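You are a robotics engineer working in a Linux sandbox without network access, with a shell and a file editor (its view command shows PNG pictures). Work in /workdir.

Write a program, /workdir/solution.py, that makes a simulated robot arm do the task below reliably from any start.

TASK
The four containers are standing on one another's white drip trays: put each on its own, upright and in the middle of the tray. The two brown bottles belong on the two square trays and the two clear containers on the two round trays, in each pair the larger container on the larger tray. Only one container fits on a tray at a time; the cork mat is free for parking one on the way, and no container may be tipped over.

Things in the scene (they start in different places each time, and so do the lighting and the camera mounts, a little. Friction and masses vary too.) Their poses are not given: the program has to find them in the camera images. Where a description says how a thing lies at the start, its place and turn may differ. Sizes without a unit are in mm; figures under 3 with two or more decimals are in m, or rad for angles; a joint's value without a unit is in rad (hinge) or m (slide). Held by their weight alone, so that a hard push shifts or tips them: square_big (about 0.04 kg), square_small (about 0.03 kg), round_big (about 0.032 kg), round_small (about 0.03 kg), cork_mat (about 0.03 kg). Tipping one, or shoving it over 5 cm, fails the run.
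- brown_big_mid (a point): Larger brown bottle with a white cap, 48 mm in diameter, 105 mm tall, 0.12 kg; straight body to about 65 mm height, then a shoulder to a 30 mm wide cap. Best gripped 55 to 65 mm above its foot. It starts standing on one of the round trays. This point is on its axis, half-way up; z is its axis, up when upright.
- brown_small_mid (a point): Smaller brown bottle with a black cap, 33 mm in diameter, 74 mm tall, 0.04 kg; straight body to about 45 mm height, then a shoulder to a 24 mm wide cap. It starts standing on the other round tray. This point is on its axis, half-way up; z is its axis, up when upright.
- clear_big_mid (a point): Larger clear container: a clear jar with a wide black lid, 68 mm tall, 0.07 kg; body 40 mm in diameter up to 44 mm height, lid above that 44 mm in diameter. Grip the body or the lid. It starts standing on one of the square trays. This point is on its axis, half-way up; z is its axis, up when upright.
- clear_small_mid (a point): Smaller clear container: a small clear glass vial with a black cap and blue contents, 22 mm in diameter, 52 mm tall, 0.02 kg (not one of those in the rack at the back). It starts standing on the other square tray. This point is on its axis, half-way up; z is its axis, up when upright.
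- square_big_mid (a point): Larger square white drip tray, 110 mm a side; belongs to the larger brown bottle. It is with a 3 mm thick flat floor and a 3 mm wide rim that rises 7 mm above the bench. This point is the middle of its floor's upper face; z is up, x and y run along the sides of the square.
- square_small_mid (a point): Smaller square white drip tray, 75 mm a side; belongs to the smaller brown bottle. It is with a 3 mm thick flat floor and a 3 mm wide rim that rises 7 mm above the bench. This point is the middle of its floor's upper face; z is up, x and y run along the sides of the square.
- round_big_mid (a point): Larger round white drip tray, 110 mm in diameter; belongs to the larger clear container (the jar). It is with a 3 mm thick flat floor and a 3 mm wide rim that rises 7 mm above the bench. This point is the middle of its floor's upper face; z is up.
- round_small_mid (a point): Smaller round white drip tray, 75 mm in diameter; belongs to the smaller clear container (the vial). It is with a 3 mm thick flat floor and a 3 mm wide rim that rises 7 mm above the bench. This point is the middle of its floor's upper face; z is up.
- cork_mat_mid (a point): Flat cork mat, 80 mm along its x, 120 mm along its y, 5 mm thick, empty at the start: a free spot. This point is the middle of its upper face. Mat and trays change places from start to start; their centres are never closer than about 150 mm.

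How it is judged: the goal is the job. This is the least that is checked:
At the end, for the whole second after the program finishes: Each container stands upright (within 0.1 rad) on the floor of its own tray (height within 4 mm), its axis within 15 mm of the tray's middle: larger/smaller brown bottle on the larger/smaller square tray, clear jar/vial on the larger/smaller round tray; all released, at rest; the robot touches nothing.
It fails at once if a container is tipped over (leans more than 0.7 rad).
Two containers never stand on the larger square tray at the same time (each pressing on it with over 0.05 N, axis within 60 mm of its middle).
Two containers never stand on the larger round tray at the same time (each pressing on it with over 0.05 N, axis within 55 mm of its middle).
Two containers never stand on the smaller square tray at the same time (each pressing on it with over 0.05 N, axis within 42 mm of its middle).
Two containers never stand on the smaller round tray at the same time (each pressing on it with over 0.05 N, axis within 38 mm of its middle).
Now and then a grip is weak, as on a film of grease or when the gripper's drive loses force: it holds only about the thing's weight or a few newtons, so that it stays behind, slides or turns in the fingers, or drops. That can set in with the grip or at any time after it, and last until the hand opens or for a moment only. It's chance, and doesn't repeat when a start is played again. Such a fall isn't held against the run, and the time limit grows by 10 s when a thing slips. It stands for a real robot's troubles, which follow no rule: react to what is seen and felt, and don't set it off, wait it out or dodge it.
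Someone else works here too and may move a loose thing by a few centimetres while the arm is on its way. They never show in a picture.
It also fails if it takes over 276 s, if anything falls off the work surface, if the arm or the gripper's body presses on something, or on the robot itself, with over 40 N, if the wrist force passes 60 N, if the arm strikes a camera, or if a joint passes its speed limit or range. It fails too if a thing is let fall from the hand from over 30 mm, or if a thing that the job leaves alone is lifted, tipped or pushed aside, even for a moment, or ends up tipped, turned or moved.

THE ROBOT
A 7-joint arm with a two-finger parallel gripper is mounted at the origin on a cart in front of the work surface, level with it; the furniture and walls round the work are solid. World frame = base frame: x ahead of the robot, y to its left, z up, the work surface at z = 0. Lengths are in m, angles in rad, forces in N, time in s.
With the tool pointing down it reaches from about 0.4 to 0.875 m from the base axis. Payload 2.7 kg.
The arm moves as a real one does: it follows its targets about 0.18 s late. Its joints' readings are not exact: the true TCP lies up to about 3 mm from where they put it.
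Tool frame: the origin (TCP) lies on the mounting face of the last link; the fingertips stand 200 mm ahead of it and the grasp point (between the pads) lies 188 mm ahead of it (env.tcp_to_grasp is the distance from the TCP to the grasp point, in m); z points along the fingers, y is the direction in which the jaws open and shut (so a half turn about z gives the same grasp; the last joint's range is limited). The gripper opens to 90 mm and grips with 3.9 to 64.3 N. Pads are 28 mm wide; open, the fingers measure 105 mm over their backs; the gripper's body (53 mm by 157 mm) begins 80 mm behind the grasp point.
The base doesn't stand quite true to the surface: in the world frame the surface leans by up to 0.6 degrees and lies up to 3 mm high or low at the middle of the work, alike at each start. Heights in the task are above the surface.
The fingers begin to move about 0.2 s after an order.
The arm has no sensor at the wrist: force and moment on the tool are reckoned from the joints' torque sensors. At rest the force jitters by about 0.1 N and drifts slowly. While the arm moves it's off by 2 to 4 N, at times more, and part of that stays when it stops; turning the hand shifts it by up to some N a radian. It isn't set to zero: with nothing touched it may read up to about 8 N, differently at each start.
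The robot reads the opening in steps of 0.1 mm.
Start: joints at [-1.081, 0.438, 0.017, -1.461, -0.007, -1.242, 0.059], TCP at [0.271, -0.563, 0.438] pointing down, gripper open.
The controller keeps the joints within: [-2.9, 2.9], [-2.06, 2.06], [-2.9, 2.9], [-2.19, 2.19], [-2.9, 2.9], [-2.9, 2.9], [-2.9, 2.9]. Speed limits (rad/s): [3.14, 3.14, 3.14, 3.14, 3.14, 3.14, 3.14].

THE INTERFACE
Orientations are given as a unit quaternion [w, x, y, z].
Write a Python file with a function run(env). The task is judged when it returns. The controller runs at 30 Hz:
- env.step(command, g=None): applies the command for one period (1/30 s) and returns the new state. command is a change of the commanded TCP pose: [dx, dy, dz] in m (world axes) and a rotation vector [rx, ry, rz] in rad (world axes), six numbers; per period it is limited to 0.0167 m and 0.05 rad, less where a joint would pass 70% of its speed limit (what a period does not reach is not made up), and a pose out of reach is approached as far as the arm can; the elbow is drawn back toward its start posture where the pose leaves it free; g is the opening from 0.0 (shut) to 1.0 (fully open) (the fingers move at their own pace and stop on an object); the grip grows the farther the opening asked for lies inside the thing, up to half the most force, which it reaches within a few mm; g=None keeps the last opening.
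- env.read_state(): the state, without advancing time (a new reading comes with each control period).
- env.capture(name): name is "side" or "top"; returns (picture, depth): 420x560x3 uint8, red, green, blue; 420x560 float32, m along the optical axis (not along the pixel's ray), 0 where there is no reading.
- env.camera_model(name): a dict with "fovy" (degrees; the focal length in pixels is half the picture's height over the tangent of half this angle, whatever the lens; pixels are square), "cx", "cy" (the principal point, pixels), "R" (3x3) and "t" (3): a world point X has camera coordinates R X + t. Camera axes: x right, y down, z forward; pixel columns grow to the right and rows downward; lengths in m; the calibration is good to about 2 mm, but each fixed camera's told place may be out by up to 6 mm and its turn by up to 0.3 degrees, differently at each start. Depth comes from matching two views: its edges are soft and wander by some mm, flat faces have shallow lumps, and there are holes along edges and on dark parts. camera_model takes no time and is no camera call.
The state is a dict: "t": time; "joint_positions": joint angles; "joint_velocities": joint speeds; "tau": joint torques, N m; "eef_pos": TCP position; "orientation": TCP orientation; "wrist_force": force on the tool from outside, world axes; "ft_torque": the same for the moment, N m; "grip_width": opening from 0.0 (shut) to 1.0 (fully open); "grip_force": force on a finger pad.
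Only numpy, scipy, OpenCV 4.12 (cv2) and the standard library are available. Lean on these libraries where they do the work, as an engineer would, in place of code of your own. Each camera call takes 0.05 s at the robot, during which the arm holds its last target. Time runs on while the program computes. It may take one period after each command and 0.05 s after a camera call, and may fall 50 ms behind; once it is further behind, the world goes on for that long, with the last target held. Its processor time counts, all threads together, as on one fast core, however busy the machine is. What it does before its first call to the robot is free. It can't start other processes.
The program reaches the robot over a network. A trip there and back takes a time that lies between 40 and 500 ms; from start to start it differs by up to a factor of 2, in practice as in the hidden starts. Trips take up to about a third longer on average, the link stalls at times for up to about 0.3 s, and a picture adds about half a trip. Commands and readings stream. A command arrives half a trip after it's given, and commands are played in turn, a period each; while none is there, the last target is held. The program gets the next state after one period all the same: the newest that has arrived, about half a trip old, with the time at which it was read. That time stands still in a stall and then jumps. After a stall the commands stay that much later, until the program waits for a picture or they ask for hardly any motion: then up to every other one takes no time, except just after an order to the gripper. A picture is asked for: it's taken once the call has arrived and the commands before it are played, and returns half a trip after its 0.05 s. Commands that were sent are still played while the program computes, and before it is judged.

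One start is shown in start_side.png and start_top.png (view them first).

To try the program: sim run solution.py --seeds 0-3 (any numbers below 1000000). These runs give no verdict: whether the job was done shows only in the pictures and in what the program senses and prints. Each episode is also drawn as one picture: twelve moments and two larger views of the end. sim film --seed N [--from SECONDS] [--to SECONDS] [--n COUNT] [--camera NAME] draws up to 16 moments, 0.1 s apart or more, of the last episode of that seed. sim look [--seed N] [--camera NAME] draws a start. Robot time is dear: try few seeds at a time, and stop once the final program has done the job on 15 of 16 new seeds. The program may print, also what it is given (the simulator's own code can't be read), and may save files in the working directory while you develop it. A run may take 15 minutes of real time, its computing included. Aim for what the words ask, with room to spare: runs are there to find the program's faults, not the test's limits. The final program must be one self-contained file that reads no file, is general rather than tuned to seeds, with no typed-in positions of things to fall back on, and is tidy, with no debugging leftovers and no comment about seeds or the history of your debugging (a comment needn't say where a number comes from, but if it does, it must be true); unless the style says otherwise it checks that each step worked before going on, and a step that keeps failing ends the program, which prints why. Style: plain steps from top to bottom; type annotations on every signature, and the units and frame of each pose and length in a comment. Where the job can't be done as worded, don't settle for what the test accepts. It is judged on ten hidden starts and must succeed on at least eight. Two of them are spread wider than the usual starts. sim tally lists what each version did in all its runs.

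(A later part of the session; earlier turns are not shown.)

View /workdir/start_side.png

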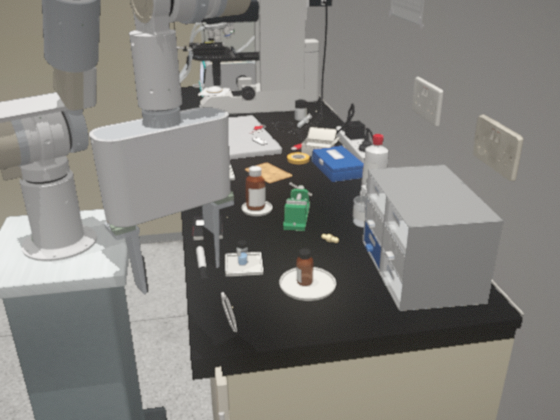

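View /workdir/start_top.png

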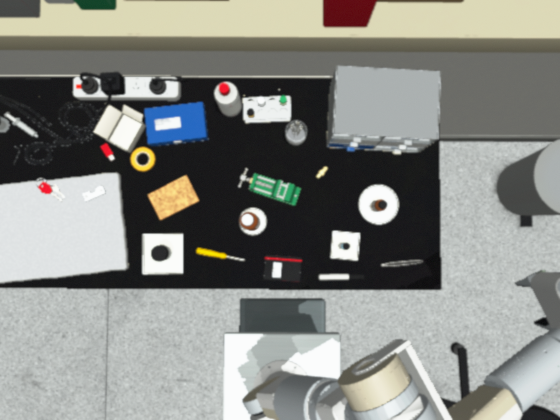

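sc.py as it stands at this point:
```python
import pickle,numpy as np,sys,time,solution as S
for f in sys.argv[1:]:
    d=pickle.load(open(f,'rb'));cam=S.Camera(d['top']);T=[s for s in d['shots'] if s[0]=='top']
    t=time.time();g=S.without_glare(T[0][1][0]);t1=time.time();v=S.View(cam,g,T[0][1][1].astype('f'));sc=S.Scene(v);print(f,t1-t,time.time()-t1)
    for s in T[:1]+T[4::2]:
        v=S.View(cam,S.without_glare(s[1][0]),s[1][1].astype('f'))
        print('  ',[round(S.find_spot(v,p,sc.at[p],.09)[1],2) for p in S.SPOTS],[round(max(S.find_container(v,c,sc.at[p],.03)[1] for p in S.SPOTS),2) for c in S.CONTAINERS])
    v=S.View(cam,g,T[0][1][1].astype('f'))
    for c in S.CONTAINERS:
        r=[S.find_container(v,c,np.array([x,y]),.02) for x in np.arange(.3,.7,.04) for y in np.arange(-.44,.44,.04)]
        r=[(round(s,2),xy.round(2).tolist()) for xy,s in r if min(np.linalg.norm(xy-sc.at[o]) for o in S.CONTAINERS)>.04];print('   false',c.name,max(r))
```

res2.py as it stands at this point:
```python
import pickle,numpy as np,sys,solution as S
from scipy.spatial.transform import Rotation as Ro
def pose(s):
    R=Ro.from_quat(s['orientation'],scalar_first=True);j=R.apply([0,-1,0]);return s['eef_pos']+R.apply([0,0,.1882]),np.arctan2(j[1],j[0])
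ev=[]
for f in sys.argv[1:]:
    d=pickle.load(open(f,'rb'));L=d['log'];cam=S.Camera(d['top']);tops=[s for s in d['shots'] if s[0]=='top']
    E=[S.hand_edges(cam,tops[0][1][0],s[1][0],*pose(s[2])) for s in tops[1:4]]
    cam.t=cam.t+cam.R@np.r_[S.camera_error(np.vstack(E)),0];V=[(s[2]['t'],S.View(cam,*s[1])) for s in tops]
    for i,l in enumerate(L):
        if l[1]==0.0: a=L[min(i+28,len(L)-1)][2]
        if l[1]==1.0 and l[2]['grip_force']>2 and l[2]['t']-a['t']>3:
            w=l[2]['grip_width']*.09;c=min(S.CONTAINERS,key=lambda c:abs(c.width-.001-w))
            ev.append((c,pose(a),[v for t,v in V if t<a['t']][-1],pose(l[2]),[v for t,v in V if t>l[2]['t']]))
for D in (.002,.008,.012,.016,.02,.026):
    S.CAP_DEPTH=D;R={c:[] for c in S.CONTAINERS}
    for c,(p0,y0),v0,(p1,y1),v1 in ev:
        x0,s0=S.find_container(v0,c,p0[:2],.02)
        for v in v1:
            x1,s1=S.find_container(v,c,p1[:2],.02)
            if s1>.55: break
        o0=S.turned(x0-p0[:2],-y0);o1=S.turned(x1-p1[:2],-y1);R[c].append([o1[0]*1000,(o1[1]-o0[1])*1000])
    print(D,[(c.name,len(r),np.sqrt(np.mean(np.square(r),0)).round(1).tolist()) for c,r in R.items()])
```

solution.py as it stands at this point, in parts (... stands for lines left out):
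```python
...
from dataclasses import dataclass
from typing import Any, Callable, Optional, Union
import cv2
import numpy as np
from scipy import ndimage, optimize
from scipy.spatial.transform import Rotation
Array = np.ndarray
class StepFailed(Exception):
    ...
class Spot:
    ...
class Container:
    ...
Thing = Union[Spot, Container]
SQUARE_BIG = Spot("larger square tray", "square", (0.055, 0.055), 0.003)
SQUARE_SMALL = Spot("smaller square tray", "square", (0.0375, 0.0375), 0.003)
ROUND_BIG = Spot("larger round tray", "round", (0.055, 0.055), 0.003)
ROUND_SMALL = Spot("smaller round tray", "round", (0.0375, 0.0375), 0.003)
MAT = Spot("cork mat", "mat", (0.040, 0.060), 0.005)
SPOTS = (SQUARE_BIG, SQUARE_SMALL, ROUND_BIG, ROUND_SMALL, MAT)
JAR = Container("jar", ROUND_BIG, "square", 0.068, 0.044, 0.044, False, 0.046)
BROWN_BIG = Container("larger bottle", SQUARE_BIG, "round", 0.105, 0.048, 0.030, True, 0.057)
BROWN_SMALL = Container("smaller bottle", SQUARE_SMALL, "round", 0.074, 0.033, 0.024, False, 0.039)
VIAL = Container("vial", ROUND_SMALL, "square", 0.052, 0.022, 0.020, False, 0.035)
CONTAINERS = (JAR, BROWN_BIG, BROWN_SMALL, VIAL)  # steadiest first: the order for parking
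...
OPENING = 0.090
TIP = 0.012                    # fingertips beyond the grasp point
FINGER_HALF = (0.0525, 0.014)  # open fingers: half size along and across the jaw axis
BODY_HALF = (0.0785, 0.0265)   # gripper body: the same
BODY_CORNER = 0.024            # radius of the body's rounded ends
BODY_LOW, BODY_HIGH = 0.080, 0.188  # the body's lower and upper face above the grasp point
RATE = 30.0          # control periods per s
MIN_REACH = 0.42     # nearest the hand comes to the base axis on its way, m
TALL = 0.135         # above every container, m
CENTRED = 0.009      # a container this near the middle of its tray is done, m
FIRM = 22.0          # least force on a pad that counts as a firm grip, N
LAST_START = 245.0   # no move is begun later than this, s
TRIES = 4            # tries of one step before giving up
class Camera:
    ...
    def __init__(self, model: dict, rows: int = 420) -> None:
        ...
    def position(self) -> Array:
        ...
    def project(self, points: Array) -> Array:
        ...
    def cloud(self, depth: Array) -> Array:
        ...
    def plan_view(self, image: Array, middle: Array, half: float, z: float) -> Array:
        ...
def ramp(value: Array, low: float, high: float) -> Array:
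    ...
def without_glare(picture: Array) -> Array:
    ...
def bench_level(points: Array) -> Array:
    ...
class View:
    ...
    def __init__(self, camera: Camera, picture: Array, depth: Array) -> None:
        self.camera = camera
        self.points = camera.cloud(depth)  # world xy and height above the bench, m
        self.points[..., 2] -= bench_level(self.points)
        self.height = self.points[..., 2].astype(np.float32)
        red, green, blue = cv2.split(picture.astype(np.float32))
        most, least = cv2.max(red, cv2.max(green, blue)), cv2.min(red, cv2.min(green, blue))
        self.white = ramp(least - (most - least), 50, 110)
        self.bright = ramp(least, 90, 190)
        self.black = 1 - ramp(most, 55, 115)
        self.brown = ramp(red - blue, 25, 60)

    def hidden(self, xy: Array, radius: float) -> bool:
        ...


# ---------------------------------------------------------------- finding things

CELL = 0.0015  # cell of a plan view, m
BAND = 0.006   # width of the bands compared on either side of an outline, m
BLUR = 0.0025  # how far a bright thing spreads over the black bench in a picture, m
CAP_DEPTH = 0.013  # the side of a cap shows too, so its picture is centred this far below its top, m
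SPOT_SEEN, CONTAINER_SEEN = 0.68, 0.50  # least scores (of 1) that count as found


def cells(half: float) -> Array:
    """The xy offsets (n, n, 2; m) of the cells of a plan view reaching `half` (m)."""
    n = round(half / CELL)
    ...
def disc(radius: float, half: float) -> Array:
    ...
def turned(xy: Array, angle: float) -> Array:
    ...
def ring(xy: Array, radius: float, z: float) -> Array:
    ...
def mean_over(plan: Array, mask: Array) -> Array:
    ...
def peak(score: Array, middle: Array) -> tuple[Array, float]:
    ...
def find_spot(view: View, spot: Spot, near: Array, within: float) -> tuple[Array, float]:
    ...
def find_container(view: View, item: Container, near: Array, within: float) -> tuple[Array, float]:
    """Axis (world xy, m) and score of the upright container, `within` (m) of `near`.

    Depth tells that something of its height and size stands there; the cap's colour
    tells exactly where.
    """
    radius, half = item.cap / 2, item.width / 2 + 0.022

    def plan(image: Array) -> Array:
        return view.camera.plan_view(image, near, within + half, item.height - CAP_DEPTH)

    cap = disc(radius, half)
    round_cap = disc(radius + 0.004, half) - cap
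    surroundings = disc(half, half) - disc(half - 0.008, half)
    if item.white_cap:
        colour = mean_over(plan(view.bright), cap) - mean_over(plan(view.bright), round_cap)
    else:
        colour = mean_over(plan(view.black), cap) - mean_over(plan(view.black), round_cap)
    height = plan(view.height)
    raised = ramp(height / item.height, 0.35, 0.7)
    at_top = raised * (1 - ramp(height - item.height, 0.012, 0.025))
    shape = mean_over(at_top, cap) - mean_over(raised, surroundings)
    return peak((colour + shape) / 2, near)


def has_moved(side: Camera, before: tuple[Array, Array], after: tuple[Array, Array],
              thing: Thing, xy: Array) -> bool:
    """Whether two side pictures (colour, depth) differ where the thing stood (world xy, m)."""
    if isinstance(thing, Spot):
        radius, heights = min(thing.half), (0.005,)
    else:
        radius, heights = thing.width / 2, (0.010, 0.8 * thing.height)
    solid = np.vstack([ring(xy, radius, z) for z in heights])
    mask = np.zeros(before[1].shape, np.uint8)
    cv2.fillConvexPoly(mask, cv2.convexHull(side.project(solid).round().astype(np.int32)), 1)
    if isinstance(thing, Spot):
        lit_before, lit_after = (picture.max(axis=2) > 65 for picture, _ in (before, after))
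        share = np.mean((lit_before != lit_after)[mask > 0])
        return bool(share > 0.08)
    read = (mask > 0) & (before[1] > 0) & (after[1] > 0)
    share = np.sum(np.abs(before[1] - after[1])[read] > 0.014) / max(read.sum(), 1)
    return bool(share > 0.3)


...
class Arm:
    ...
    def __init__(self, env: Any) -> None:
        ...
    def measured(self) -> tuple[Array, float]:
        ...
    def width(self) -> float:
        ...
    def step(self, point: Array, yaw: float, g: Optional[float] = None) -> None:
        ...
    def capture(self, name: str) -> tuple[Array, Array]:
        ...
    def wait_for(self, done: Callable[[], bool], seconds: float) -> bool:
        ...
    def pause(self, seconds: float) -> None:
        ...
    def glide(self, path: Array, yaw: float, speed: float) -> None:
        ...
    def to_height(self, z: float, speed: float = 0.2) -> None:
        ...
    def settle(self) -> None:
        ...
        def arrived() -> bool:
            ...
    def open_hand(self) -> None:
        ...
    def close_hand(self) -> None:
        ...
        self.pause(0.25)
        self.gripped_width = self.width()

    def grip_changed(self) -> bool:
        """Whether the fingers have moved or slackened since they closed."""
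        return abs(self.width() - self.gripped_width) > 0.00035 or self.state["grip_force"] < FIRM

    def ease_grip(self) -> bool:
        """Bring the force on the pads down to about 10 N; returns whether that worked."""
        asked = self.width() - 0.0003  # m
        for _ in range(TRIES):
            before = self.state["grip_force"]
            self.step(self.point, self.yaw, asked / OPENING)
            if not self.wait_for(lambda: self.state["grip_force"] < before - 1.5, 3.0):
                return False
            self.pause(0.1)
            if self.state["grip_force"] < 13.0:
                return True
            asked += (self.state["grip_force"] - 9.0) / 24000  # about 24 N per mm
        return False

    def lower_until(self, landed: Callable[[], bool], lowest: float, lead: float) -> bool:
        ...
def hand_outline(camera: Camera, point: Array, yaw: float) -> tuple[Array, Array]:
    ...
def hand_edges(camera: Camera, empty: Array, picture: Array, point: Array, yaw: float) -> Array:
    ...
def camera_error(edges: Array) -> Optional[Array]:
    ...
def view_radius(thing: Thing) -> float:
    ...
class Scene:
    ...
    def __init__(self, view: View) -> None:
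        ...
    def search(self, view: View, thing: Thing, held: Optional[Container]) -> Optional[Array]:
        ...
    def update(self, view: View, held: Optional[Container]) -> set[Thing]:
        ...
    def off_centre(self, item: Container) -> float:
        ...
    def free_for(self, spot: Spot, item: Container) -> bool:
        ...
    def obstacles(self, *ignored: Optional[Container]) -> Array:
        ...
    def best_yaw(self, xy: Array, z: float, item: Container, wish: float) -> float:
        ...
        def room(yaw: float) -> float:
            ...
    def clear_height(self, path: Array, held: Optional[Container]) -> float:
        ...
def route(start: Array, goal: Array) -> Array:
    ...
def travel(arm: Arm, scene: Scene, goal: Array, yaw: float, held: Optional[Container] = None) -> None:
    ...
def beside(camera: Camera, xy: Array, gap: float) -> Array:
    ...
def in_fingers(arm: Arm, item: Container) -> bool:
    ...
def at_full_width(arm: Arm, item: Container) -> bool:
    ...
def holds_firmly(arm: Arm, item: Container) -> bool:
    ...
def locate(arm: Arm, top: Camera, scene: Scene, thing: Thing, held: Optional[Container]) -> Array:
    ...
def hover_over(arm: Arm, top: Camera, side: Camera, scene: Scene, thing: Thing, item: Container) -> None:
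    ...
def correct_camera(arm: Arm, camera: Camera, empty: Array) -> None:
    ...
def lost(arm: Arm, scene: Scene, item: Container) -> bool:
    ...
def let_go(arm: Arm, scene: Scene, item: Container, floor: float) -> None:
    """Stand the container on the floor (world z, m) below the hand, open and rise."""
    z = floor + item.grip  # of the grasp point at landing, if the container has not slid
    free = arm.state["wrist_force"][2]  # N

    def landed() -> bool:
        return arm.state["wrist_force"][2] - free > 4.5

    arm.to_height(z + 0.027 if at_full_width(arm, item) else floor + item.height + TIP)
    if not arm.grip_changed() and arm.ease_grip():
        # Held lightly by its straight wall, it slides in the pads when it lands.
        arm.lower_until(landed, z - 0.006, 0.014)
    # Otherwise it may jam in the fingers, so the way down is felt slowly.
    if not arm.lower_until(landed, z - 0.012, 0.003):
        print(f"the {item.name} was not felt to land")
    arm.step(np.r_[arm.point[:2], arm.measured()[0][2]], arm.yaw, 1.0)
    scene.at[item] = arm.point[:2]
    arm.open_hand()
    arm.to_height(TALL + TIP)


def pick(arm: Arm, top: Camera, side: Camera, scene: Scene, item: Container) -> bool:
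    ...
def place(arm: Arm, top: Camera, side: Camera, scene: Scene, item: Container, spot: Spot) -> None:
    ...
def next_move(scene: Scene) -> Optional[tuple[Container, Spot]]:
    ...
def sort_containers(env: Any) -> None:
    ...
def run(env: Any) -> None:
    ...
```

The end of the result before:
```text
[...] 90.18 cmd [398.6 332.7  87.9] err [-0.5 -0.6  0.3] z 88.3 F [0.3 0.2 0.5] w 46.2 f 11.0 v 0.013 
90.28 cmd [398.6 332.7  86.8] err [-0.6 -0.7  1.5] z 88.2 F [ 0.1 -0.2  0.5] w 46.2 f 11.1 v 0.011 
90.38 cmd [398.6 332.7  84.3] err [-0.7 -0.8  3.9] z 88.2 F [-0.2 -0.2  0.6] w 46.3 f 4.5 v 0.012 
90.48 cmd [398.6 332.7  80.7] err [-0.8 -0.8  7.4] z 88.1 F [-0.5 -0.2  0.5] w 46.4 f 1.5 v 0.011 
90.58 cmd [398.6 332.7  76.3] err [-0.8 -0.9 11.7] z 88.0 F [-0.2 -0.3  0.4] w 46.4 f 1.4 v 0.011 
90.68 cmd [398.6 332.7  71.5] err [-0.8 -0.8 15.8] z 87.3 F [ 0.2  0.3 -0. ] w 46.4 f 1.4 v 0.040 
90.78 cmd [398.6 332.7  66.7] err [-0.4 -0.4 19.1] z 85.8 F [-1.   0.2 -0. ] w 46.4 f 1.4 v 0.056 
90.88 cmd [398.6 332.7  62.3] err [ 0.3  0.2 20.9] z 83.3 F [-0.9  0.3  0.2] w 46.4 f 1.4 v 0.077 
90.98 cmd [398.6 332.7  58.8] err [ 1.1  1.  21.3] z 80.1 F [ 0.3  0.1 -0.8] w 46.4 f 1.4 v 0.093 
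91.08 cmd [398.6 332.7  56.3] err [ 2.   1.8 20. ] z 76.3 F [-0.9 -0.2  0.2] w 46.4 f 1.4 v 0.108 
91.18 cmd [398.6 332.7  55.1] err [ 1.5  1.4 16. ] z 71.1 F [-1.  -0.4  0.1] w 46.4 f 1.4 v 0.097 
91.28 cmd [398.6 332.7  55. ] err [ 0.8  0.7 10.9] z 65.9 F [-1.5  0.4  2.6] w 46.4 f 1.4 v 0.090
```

```bash
cd /workdir; python3 - <<'E'
s=open('solution.py').read()
def rep(a,b):
    global s
    assert a in s,a
    s=s.replace(a,b)
def between(a,b,new):
    global s
    i=s.index(a);j=s.index(b,i);s=s[:i]+new+s[j:]
between("    def ease_grip","\n\n# ------",'''    def lower_until(self, landed: Callable[[], bool], lowest: float) -> bool:
        """Lower the hand until `landed`, at most to `lowest` (world z, m); returns `landed`.

        The command never runs more than `lead` ahead of the last reading, so that is
        all it can press into something, however late the readings are.
        """
        lead, speed = 0.003, 0.01  # m; m/s at most
        for _ in range(round(30 * RATE)):
            z = self.measured()[0][2]
            if landed() or z < lowest + 0.001:
                break
            target = max(self.point[2] - speed / RATE, z - lead, lowest)
            self.step(np.r_[self.point[:2], min(target, self.point[2])], self.yaw)
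        return landed()
''')
between("    z = floor + item.grip  #","    scene.at[item] = arm.point[:2]",'''    z = floor + item.grip  # of the grasp point at landing, if the container has not slid
    slid = item.height - item.grip + TIP  # how far it may have slid down in the fingers, m
    if at_full_width(arm, item):
        slid = min(slid, 0.034 if arm.grip_changed() else 0.020)
    free = arm.state["wrist_force"][2]  # N

    def landed() -> bool:
        return arm.state["wrist_force"][2] - free > 5.0 or not in_fingers(arm, item)

    arm.to_height(z + slid + 0.005)
    if not arm.lower_until(landed, z - 0.012):
        print(f"the {item.name} was not felt to land")
    relieved = min(arm.measured()[0][2], arm.point[2] + 0.003)  # world z, m
    arm.step(np.r_[arm.point[:2], relieved], arm.yaw)
''')
open('solution.py','w').write(s)
E
cat solution.py wrap.py > dev.py; sim run dev.py --seeds 15,10,17,18,19,20 || sim run dev.py --seeds 15-20
```

```text
seed 15: ran (145.91 s, 3.83 s of it while the program computed)
  peaks (forces smoothed over 0.04 s; joint_speed as a share of its limit): {'wrist_N': 20.82, 'joint_speed': 0.39}
  printed:
    11.4 camera corrected by [1.1 0.3] mm
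    38.4 the jar is on the cork mat
    66.5 the smaller bottle is on the smaller square tray
    92.2 the vial is on the smaller round tray
    114.5 the larger bottle is on the larger square tray
    139.5 the jar is on the larger round tray
    144.3 done; off centre by (mm): jar 1.5, larger bottle 2.1, smaller bottle 0.0, vial 2.1
    data/r21218724.pkl
seed 10: ran (151.89 s, 4.05 s of it while the program computed)
  peaks (forces smoothed over 0.04 s; joint_speed as a share of its limit): {'wrist_N': 18.2, 'joint_speed': 0.39}
  printed:
    10.6 camera corrected by [ 1.3 -0.8] mm
    31.3 the jar is on the cork mat
    37.2 weak grip on the larger bottle: gripping again
    52.8 the larger bottle is on the larger square tray
    54.8    moved larger bottle [-4.5  1.5]
    73.7 the jar is on the larger round tray
    99.5 the smaller bottle is on the cork mat
    122.0 the vial is on the smaller round tray
    146.7 the smaller bottle is on the smaller square tray
    150.3 done; off centre by (mm): jar 0.0, larger bottle 4.7, smaller bottle 3.0, vial 4.5
    data/r21209318.pkl
seed 17: ran (142.57 s, 4.04 s of it while the program computed)
  peaks (forces smoothed over 0.04 s; joint_speed as a share of its limit): {'wrist_N': 19.69, 'joint_speed': 0.39}
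  printed:
    11.2 camera corrected by [-4.1  0.9] mm
    38.5 the jar is on the cork mat
    61.6 the larger bottle is on the larger square tray
    71.2    moved larger bottle [3. 3.]
    83.5 the vial is on the smaller round tray
    88.8 the smaller bottle seems to have moved: looking again
    109.9 the smaller bottle is on the smaller square tray
    123.3    moved larger bottle [ 1.5 -6. ]
    135.3 the jar is on the larger round tray
    141.0    moved larger bottle [-1.5  6. ]
    141.0 done; off centre by (mm): jar 1.5, larger bottle 3.0, smaller bottle 3.0, vial 1.5
    data/r21200701.pkl
seed 18: ran (159.9 s, 3.92 s of it while the program computed)
  peaks (forces smoothed over 0.04 s; joint_speed as a share of its limit): {'wrist_N': 21.48, 'joint_speed': 0.39}
  printed:
    15.9 camera corrected by [2.2 2.3] mm
    44.5 the jar is on the cork mat
    72.5 the smaller bottle is on the smaller square tray
    99.8 the vial is on the smaller round tray
    126.2 the larger bottle is on the larger square tray
    128.9    moved larger bottle [3. 3.]
    151.7 the jar is on the larger round tray
    158.3 done; off centre by (mm): jar 3.4, larger bottle 4.2, smaller bottle 3.0, vial 3.0
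    data/r21229096.pkl
seed 19: ran (143.51 s, 3.93 s of it while the program computed)
  peaks (forces smoothed over 0.04 s; joint_speed as a share of its limit): {'wrist_N': 19.85, 'joint_speed': 0.39}
  printed:
    11.1 camera corrected by [4.4 4.4] mm
    38.0 the jar is on the cork mat
    62.4 the larger bottle is on the larger square tray
    87.2 the vial is on the smaller round tray
    110.5 the smaller bottle is on the smaller square tray
    115.2 the jar seems to have moved: looking again
    138.0 the jar is on the larger round tray
    141.9 done; off centre by (mm): jar 0.0, larger bottle 3.0, smaller bottle 1.5, vial 2.1
    data/r21370803.pkl
seed 20: ran (174.41 s, 4.77 s of it while the program computed)
  peaks (forces smoothed over 0.04 s; joint_speed as a share of its limit): {'wrist_N': 17.84, 'joint_speed': 0.39}
  printed:
    11.2 camera corrected by [-0.3 -7.8] mm
    34.9 the jar is on the cork mat
    40.8 the smaller bottle seems to have moved: looking again
    62.9 the smaller bottle is on the smaller square tray
    86.2 the jar is on the larger round tray
    111.9 the larger bottle is on the cork mat
    115.6    moved larger bottle [ 1.5 -7.5]
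    118.1 the vial seems to have moved: looking again
    140.2 the vial is on the smaller round tray
    167.4 the larger bottle is on the larger square tray
    172.8    moved larger bottle [0.  4.5]
    172.8 done; off centre by (mm): jar 3.0, larger bottle 6.0, smaller bottle 3.4, vial 2.1
    data/r21392385.pkl
seed 10 drawn, picture: /workdir/pics/film_31_10.png
seed 15 drawn, picture: /workdir/pics/film_31_15.png
seed 17 drawn, picture: /workdir/pics/film_31_17.png
seed 18 drawn, picture: /workdir/pics/film_31_18.png
seed 19 drawn, picture: /workdir/pics/film_31_19.png
seed 20 drawn, picture: /workdir/pics/film_31_20.png
6 run
```

```bash
cd /workdir; cat > ov2.py <<'E'
import pickle,numpy as np,sys,cv2,solution as S
from scipy.spatial.transform import Rotation as Ro
def pose(s):
    R=Ro.from_quat(s['orientation'],scalar_first=True);j=R.apply([0,-1,0]);return s['eef_pos']+R.apply([0,0,.1882]),np.arctan2(j[1],j[0])
r=[];c=S.BROWN_BIG
for f in sys.argv[1:]:
    d=pickle.load(open(f,'rb'));cam=S.Camera(d['top']);tops=d['shots']
    G=[S.without_glare(s[1][0]) for s in tops]
    E=[S.hand_edges(cam,G[0],g,*pose(s[2])) for g,s in zip(G[1:5],tops[1:5])]
    cam.t=cam.t+cam.R@np.r_[S.camera_error(np.vstack(E)),0];sc=S.Scene(S.View(cam,G[0],tops[0][1][1].astype('f')));seen=[];log=[]
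    for g,sh in zip(G,tops):
        v=S.View(cam,g,sh[1][1].astype('f'))
        xy,s=max([S.find_container(v,c,sc.at[p],.021) for p in S.SPOTS],key=lambda a:a[1])
        if s<.5 or v.hidden(xy,.034): continue
        log.append(((xy*1000).round().astype(int).tolist(),round(s,2)))
        if any(np.linalg.norm(xy-o)<.004 for o in seen): continue
        seen.append(xy);u,w=cam.project(np.r_[xy,.05]).astype(int)
        a=cv2.resize(g[w-22:w+22,u-22:u+22,::-1],None,fx=8,fy=8,interpolation=cv2.INTER_CUBIC);an=np.linspace(0,6.28,40)
        for rad,z,col in((c.cap/2,c.height+.003,(0,0,255)),(c.width/2,.073,(0,255,0))):
            for q in cam.project(np.c_[xy+rad*np.c_[np.cos(an),np.sin(an)],0*an+z]): cv2.circle(a,tuple(((q-[u-22,w-22]+.5)*8-.5).round().astype(int)),1,col,-1)
        cv2.putText(a,str(xy.round(3)),(5,20),0,.7,(255,0,255),2);r.append(a)
    print(f,log)
r=r[:20];r+=[r[0]*0]*(-len(r)%5)
cv2.imwrite('d.png',np.vstack([np.hstack(r[i:i+5]) for i in range(0,len(r),5)]))
E
python3 ov2.py data/r21200701.pkl data/r21392385.pkl data/r21209318.pkl data/r21229096.pkl
```

View /workdir/d.png

```text
data/r21200701.pkl [([427, -63], 0.84), ([427, -63], 0.84), ([427, -63], 0.85), ([427, -63], 0.84), ([427, -63], 0.84), ([366, 285], 0.76), ([366, 285], 0.57), ([366, 285], 0.55), ([366, 284], 0.73), ([367, 278], 0.53), ([366, 284], 0.73)]
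data/r21392385.pkl [([441, 327], 0.8), ([441, 326], 0.77), ([441, 326], 0.78), ([441, 326], 0.78), ([441, 326], 0.78), ([441, 326], 0.78), ([441, 327], 0.78), ([441, 326], 0.79), ([542, -288], 0.82), ([542, -288], 0.83), ([542, -288], 0.84), ([544, -288], 0.73), ([612, 194], 0.74)]
data/r21209318.pkl [([633, 189], 0.78), ([631, 188], 0.76), ([631, 188], 0.75), ([633, 189], 0.79), ([631, 188], 0.76), ([633, 189], 0.78), ([633, 189], 0.77), ([423, 98], 0.85), ([423, 98], 0.84), ([423, 98], 0.84), ([423, 98], 0.85), ([423, 98], 0.84), ([423, 98], 0.85), ([423, 98], 0.84)]
data/r21229096.pkl [([385, 326], 0.73), ([386, 327], 0.73), ([385, 326], 0.73), ([385, 327], 0.74), ([385, 326], 0.73), ([385, 326], 0.73), ([385, 326], 0.73), ([385, 326], 0.73), ([386, 326], 0.61), ([429, -129], 0.8), ([429, -129], 0.8), ([429, -129], 0.8)]
```

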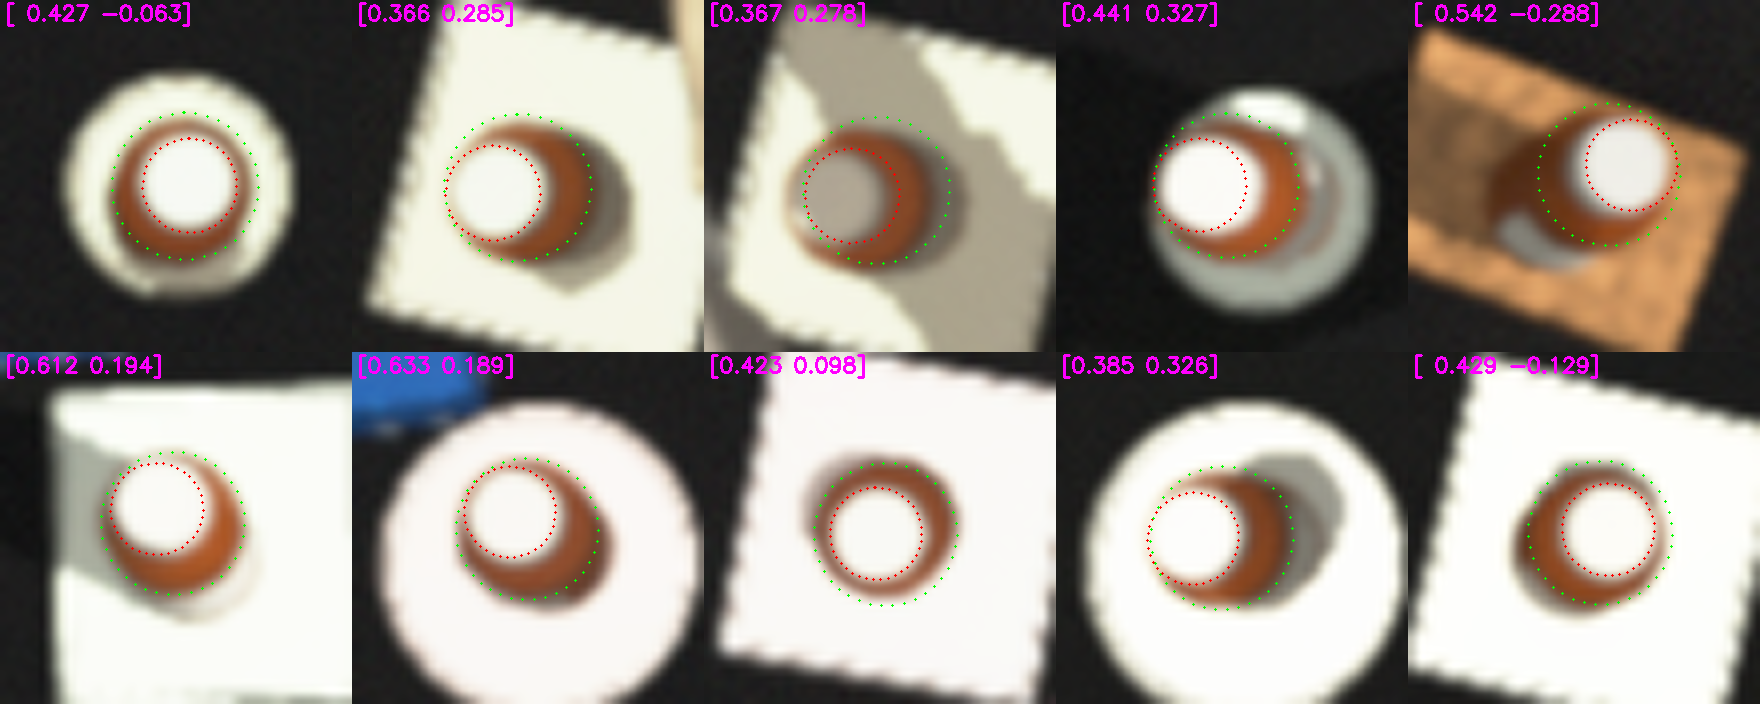

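```bash
cd /workdir; python3 - <<'E'
s=open('solution.py').read()
a=s.index("    if item.white_cap:");b=s.index("    height = plan(view.height)")
s=s[:a]+"""    cap_colour = plan(view.white if item.white_cap else view.black)
    colour = mean_over(cap_colour, cap) - mean_over(cap_colour, round_cap)
"""+s[b:]
s=s.replace("        self.bright = ramp(least, 90, 190)\n","")
open('solution.py','w').write(s)
r=open('res2.py').read()
r=r.replace("tops=[s for s in d['shots'] if s[0]=='top']","tops=[(0,(S.without_glare(s[1][0]),s[1][1].astype('f')),s[2]) for s in d['shots'] if s[0]=='top']").replace("tops[1:4]]","tops[1:5]]").replace("(.002,.008,.012,.016,.02,.026)","(.004,.007,.01,.013,.016)").replace("np.sqrt(np.mean(np.square(r),0)).round(1).tolist()","np.sqrt(np.mean(np.square(r),0)).round(1).tolist(),np.abs(r).max().round(1).item()")
open('res2.py','w').write(r)
E
python3 ov2.py data/r21200701.pkl data/r21392385.pkl data/r21229096.pkl; python3 res2.py data/r21[23]*.pkl data/r20[5-7]*.pkl
```

```text
data/r21200701.pkl [([427, -63], 0.84), ([427, -63], 0.84), ([427, -63], 0.84), ([427, -63], 0.84), ([427, -63], 0.84), ([366, 284], 0.76), ([366, 285], 0.64), ([366, 285], 0.59), ([366, 284], 0.75), ([366, 282], 0.65), ([366, 284], 0.74)]
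data/r21392385.pkl [([441, 326], 0.76), ([441, 324], 0.76), ([441, 324], 0.76), ([441, 324], 0.76), ([441, 324], 0.76), ([441, 324], 0.76), ([441, 324], 0.76), ([441, 324], 0.76), ([542, -287], 0.81), ([542, -287], 0.82), ([542, -287], 0.82), ([544, -287], 0.83), ([612, 192], 0.74)]
data/r21229096.pkl [([385, 326], 0.75), ([385, 326], 0.74), ([385, 326], 0.74), ([385, 326], 0.74), ([385, 326], 0.74), ([385, 326], 0.74), ([385, 326], 0.74), ([385, 326], 0.74), ([386, 327], 0.82), ([427, -129], 0.79), ([427, -129], 0.79), ([427, -129], 0.78)]
0.004 [('jar', 25, [2.0, 2.7], 6.0), ('larger bottle', 14, [2.3, 3.2], 6.0), ('smaller bottle', 16, [2.0, 3.3], 6.2), ('vial', 13, [2.0, 1.6], 4.5)]
0.007 [('jar', 25, [1.7, 2.2], 4.5), ('larger bottle', 14, [2.4, 3.0], 6.0), ('smaller bottle', 16, [2.1, 2.6], 6.0), ('vial', 13, [2.2, 1.9], 4.5)]
0.01 [('jar', 25, [1.8, 1.5], 4.5), ('larger bottle', 14, [2.5, 2.3], 4.7), ('smaller bottle', 16, [2.0, 2.0], 6.0), ('vial', 13, [2.2, 2.1], 4.5)]
0.013 [('jar', 25, [1.6, 1.7], 6.0), ('larger bottle', 14, [2.5, 2.6], 4.7), ('smaller bottle', 16, [2.1, 1.1], 6.0), ('vial', 13, [2.3, 2.2], 4.5)]
0.016 [('jar', 25, [1.6, 2.2], 6.0), ('larger bottle', 14, [2.6, 2.5], 4.7), ('smaller bottle', 16, [2.0, 1.7], 6.0), ('vial', 13, [2.1, 2.5], 4.5)]
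```

```bash
cd /workdir; sed -i 's/CAP_DEPTH = 0.013/CAP_DEPTH = 0.011/; s/0.68, 0.50/0.68, 0.36/' solution.py; cat > x.py <<'E'

def sort_containers(env):
    arm = Arm(env); top, side = Camera(env.camera_model("top")), Camera(env.camera_model("side"))
    picture, depth = arm.capture("top"); correct_camera(arm, top, picture)
    v=View(top, picture, depth); scene = Scene(v)
    for item,d in ((VIAL,(0,.02)),(BROWN_BIG,(.02,0))):
        hover_over(arm, top, side, scene, item, item); p=arm.point.copy(); A=arm.capture('side')
        arm.to_height(.003+item.grip); arm.settle(); arm.close_hand(); arm.to_height(.04+item.grip)
        arm.glide(arm.point+[*d,0],arm.yaw,.1); arm.settle(); let_go(arm,scene,item,.003)
        arm.glide(p,arm.yaw,.1); arm.settle(); B=arm.capture('side')
        print(item.name,'side sees move:',has_moved(side,A,B,item,p[:2]))
        scene.at[item]=p[:2]; print(locate(arm,top,scene,item,None)-p[:2])
    for spot in SPOTS:
      out=[]
      for d in ((.02,0),(0,.02)):
        xy=scene.at[spot]; sh=side.project(np.r_[xy+d,0])-side.project(np.r_[xy,0])
        out.append(has_moved(side,A,(cv2.warpAffine(B[0],np.c_[np.eye(2),sh],(560,420)),B[1]),spot,xy))
      print(spot.name,out)
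    dark=cv2.distanceTransform((picture.max(2)<60).astype('uint8'),cv2.DIST_L2,3)
    for item in (VIAL,JAR,BROWN_SMALL):
        c=[np.array([x,y]) for x in np.arange(.42,.6,.01) for y in np.arange(-.33,.35,.01)]
        c=[q for q in c if min(np.linalg.norm(q-scene.at[o]) for o in CONTAINERS)>.1]
        q=max(c,key=lambda q:dark[tuple(top.project(np.r_[q,0]).astype(int)[::-1])])
        if not pick(arm,top,side,scene,item): continue
        travel(arm,scene,q,0.,item); arm.settle(); let_go(arm,scene,item,0.)
        scene.at[item]=q+[.03,-.03]
        xy=locate(arm,top,scene,item,None); print(item.name,'on bench, error',(xy-q).round(4),find_container(View(top,*arm.capture('top')),item,xy,.02)[1])
    ch=arm.close_hand; th=arm.to_height; st={'n':0}
    def close():
        ch(); st['n']+=1
    def to_h(z,*a):
        if st['n']==1:
            st['n']=2; arm.open_hand(); th(z,*a); arm.step(arm.point,arm.yaw,0.); arm.pause(1.7)
        else: th(z,*a)
    arm.close_hand=close; arm.to_height=to_h
    print(pick(arm,top,side,scene,VIAL))
    print(pick(arm,top,side,scene,VIAL)); place(arm,top,side,scene,VIAL,MAT); print(locate(arm,top,scene,VIAL,None)-scene.at[MAT])
E
cat solution.py x.py wrap.py > dev.py; sim run dev.py --seeds 3
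```

```text
seed 3: ran (163.37 s, 4.59 s of it while the program computed)
  peaks (forces smoothed over 0.04 s; joint_speed as a share of its limit): {'wrist_N': 21.08, 'joint_speed': 0.39}
  printed:
    11.0 camera corrected by [ 1.6 -5.9] mm
    31.7 vial side sees move: True
    33.5 the vial has shifted by [ 1. 18.] mm
    33.5    moved vial [ 1.5 18. ]
    33.5 [0.0015 0.018 ]
    54.1 larger bottle side sees move: True
    55.8 the larger bottle has shifted by [21. -3.] mm
    55.8    moved larger bottle [21. -3.]
    55.8 [ 0.021 -0.003]
    55.8 larger square tray [True, False]
    55.9 smaller square tray [False, False]
    55.9 larger round tray [True, True]
    56.0 smaller round tray [True, False]
    56.0 cork mat [True, False]
    79.0 the vial has shifted by [-30.  30.] mm
    79.0    moved vial [-30.  30.]
    79.5 vial on bench, error [-0.  0.] 0.35313332080841064
    102.1 the jar has shifted by [-31.  27.] mm
    102.1    moved jar [-31.5  27. ]
    102.5 jar on bench, error [-0.0015 -0.003 ] 0.4111522436141968
    125.4 the smaller bottle has shifted by [-31.  32.] mm
    125.4    moved smaller bottle [-31.5  31.5]
    125.9 smaller bottle on bench, error [-0.0015  0.0015] 0.5016751289367676
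    139.6 the vial slipped out of the fingers
    140.9 False
    148.3 True
    160.6 the vial is on the cork mat
    161.8 [0.0015 0.003 ]
    data/r21636047.pkl
seed 3 drawn, picture: /workdir/pics/film_32_3.png
1 run
```

```bash
cd /workdir; python3 - <<'E'
s=open('solution.py').read()
def rep(a,b):
    global s
    assert a in s,a
    s=s.replace(a,b)
def between(a,b,new):
    global s
    i=s.index(a);j=s.index(b,i);s=s[:i]+new+s[j:]
rep("return peak((colour + shape) / 2, near)","return peak(shape * (1 + colour) / 2, near)")
rep("0.68, 0.36","0.68, 0.25")
between("    if isinstance(thing, Spot):\n        radius, heights","\n\n# ------",'''    def silhouette(radius: float, *heights: float) -> Array:
        """The pixels covered by an upright cylinder at xy (m)."""
        pixels = side.project(np.vstack([ring(xy, radius, z) for z in heights])).round().astype(np.int32)
        return cv2.fillConvexPoly(np.zeros(before[1].shape, np.uint8), cv2.convexHull(pixels), 1) > 0

    if isinstance(thing, Spot):
        changed = (before[0].max(axis=2) > 65) != (after[0].max(axis=2) > 65)
        around, itself = silhouette(max(thing.half) + 0.02, 0.005), silhouette(min(thing.half), 0.005)
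        return bool(changed[around].sum() > 0.15 * itself.sum())
    read = silhouette(thing.width / 2, 0.01, 0.8 * thing.height) & (before[1] > 0) & (after[1] > 0)
    return bool(np.sum(np.abs(before[1] - after[1])[read] > 0.014) > 0.33 * read.sum())
''')
open('solution.py','w').write(s)
E
python3 - <<'E'
import pickle,numpy as np,cv2,solution as S
d=pickle.load(open('data/r20221857.pkl','rb'));side=S.Camera(d['side']);top=S.Camera(d['top']);T=d['shots']
sc=S.Scene(S.View(top,S.without_glare(T[0][1][0]),T[0][1][1]));Sd=[(S.without_glare(s[1][0]),s[1][1]) for s in T if s[0]=='side']
for k,spot in enumerate((S.MAT,S.SQUARE_SMALL,S.ROUND_SMALL,S.SQUARE_BIG,S.ROUND_BIG)):
    A,B=Sd[4*k+2:4*k+4];out=[]
    for dd in ((0,0),(.02,0),(0,.02),(0,-.02),(0,.012)):
        xy=sc.at[spot]; sh=side.project(np.r_[xy+dd,0])-side.project(np.r_[xy,0])
        out.append(S.has_moved(side,A,(cv2.warpAffine(B[0],np.c_[np.eye(2),sh],(560,420)),B[1]),spot,xy))
    print(spot.name,out)
d=pickle.load(open('data/r21636047.pkl','rb'));top=S.Camera(d['top'])
for s in d['shots']:
    if any(abs(s[2]['t']-t)<.7 for t in (79.2,102.3,125.6)):
        v=S.View(top,S.without_glare(s[1][0]),s[1][1].astype('f'));print(s[2]['t'],[(c.name,*[np.round(x,3) for x in S.find_container(v,c,s[2]['eef_pos'][:2],.13)]) for c in (S.VIAL,S.JAR,S.BROWN_SMALL)])
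E
python3 sc.py data/r21200701.pkl data/r21392385.pkl data/r21229096.pkl;python3 res2.py data/r21[23]*.pkl data/r20[5-7]*.pkl | sed -n 3,4p
```

```text
cork mat [False, True, True, True, True]
smaller square tray [False, True, False, False, False]
smaller round tray [False, True, True, True, True]
larger square tray [False, True, True, True, False]
larger round tray [False, True, True, True, True]
78.825 [('vial', array([0.462, 0.186]), np.float64(0.436)), ('jar', array([0.462, 0.186]), np.float64(0.247)), ('smaller bottle', array([0.462, 0.187]), np.float64(0.208))]
79.5167 [('vial', array([0.466, 0.188]), np.float64(0.418)), ('jar', array([0.463, 0.188]), np.float64(0.27)), ('smaller bottle', array([0.49 , 0.321]), np.float64(0.221))]
102.025 [('vial', array([0.562, 0.077]), np.float64(0.372)), ('jar', array([0.44 , 0.032]), np.float64(0.423)), ('smaller bottle', array([0.44 , 0.033]), np.float64(0.5))]
102.55 [('vial', array([0.44 , 0.032]), np.float64(0.426)), ('jar', array([0.439, 0.032]), np.float64(0.411)), ('smaller bottle', array([0.439, 0.034]), np.float64(0.5))]
125.1833 [('vial', array([ 0.581, -0.259]), np.float64(0.54)), ('jar', array([ 0.584, -0.25 ]), np.float64(0.231)), ('smaller bottle', array([ 0.58 , -0.255]), np.float64(0.547))]
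125.9083 [('vial', array([ 0.581, -0.259]), np.float64(0.564)), ('jar', array([ 0.583, -0.248]), np.float64(0.178)), ('smaller bottle', array([ 0.578, -0.254]), np.float64(0.496))]
data/r21200701.pkl 0.025685548782348633 1.008068561553955
   [0.91, 0.92, 0.94, 0.91, 0.92] [0.84, 0.83, 0.83, 0.76]
   [0.88, 0.92, 0.94, 0.91, 0.92] [0.81, 0.83, 0.82, 0.72]
   [0.91, 0.41, 0.94, 0.92, 0.92] [0.9, 0.83, 0.81, 0.7]
   [0.2, 0.88, 0.94, 0.94, 0.92] [0.88, 0.45, 0.81, 0.77]
   [0.88, 0.92, 0.88, 0.94, 0.92] [0.89, 0.58, 0.79, 0.75]
   [0.2, 0.91, 0.94, 0.94, 0.92] [0.9, 0.48, 0.6, 0.58]
   [0.86, 0.92, 0.88, 0.94, 0.92] [0.39, 0.62, 0.85, 0.61]
   false jar (0.18, [0.53, 0.0])
   false larger bottle (0.13, [0.67, -0.13])
   false smaller bottle (0.22, [0.53, -0.02])
   false vial (0.42, [0.54, 0.02])
data/r21392385.pkl 0.021262645721435547 1.0248658657073975
   [0.86, 0.92, 0.91, 0.89, 0.9] [0.8, 0.77, 0.78, 0.73]
   [0.9, 0.87, 0.63, 0.88, 0.9] [0.77, 0.76, 0.67, 0.61]
   [0.86, 0.86, 0.9, 0.3, 0.88] [0.83, 0.43, 0.82, 0.76]
   [0.89, 0.85, 0.59, 0.88, 0.89] [0.84, 0.76, 0.63, 0.69]
   [0.86, 0.88, 0.89, 0.29, 0.9] [0.34, 0.17, 0.8, 0.72]
   [0.86, 0.87, 0.89, 0.89, 0.89] [0.74, 0.31, 0.74, 0.73]
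   [0.91, 0.87, 0.9, 0.17, 0.88] [0.75, 0.82, 0.75, 0.79]
   [0.87, 0.87, 0.89, 0.9, 0.88] [0.79, 0.82, 0.79, 0.76]
   [0.87, 0.9, 0.93, 0.94, 0.9] [0.73, 0.75, 0.69, 0.73]
   false jar (0.26, [0.53, -0.02])
   false larger bottle (0.17, [0.65, -0.32])
   false smaller bottle (0.33, [0.53, -0.03])
   false vial (0.43, [0.53, -0.03])
data/r21229096.pkl 0.016621828079223633 0.9521167278289795
   [0.87, 0.88, 0.91, 0.9, 0.94] [0.75, 0.74, 0.75, 0.75]
   [0.86, 0.88, 0.9, 0.89, 0.5] [0.74, 0.74, 0.8, 0.7]
   [0.87, 0.89, 0.17, 0.9, 0.86] [0.35, 0.2, 0.83, 0.69]
   [0.9, 0.87, 0.91, 0.9, 0.94] [0.87, 0.74, 0.63, 0.71]
   [0.87, 0.89, 0.54, 0.89, 0.89] [0.78, 0.45, 0.77, 0.71]
   [0.86, 0.89, 0.91, 0.9, 0.35] [0.32, 0.18, 0.82, 0.73]
   [0.87, 0.89, 0.89, 0.91, 0.94] [0.29, 0.79, 0.8, 0.72]
   false jar (0.25, [0.54, -0.0])
   false larger bottle (0.17, [0.67, -0.13])
   false smaller bottle (0.31, [0.52, -0.01])
   false vial (0.43, [0.57, 0.08])
0.01 [('jar', 25, [1.9, 1.7], 4.5), ('larger bottle', 14, [2.4, 2.4], 4.7), ('smaller bottle', 16, [2.3, 2.1], 6.0), ('vial', 13, [2.4, 2.3], 4.7)]
0.013 [('jar', 25, [1.7, 1.7], 6.0), ('larger bottle', 14, [2.5, 2.5], 4.7), ('smaller bottle', 16, [2.2, 1.6], 6.0), ('vial', 13, [2.4, 2.7], 4.5)]
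```

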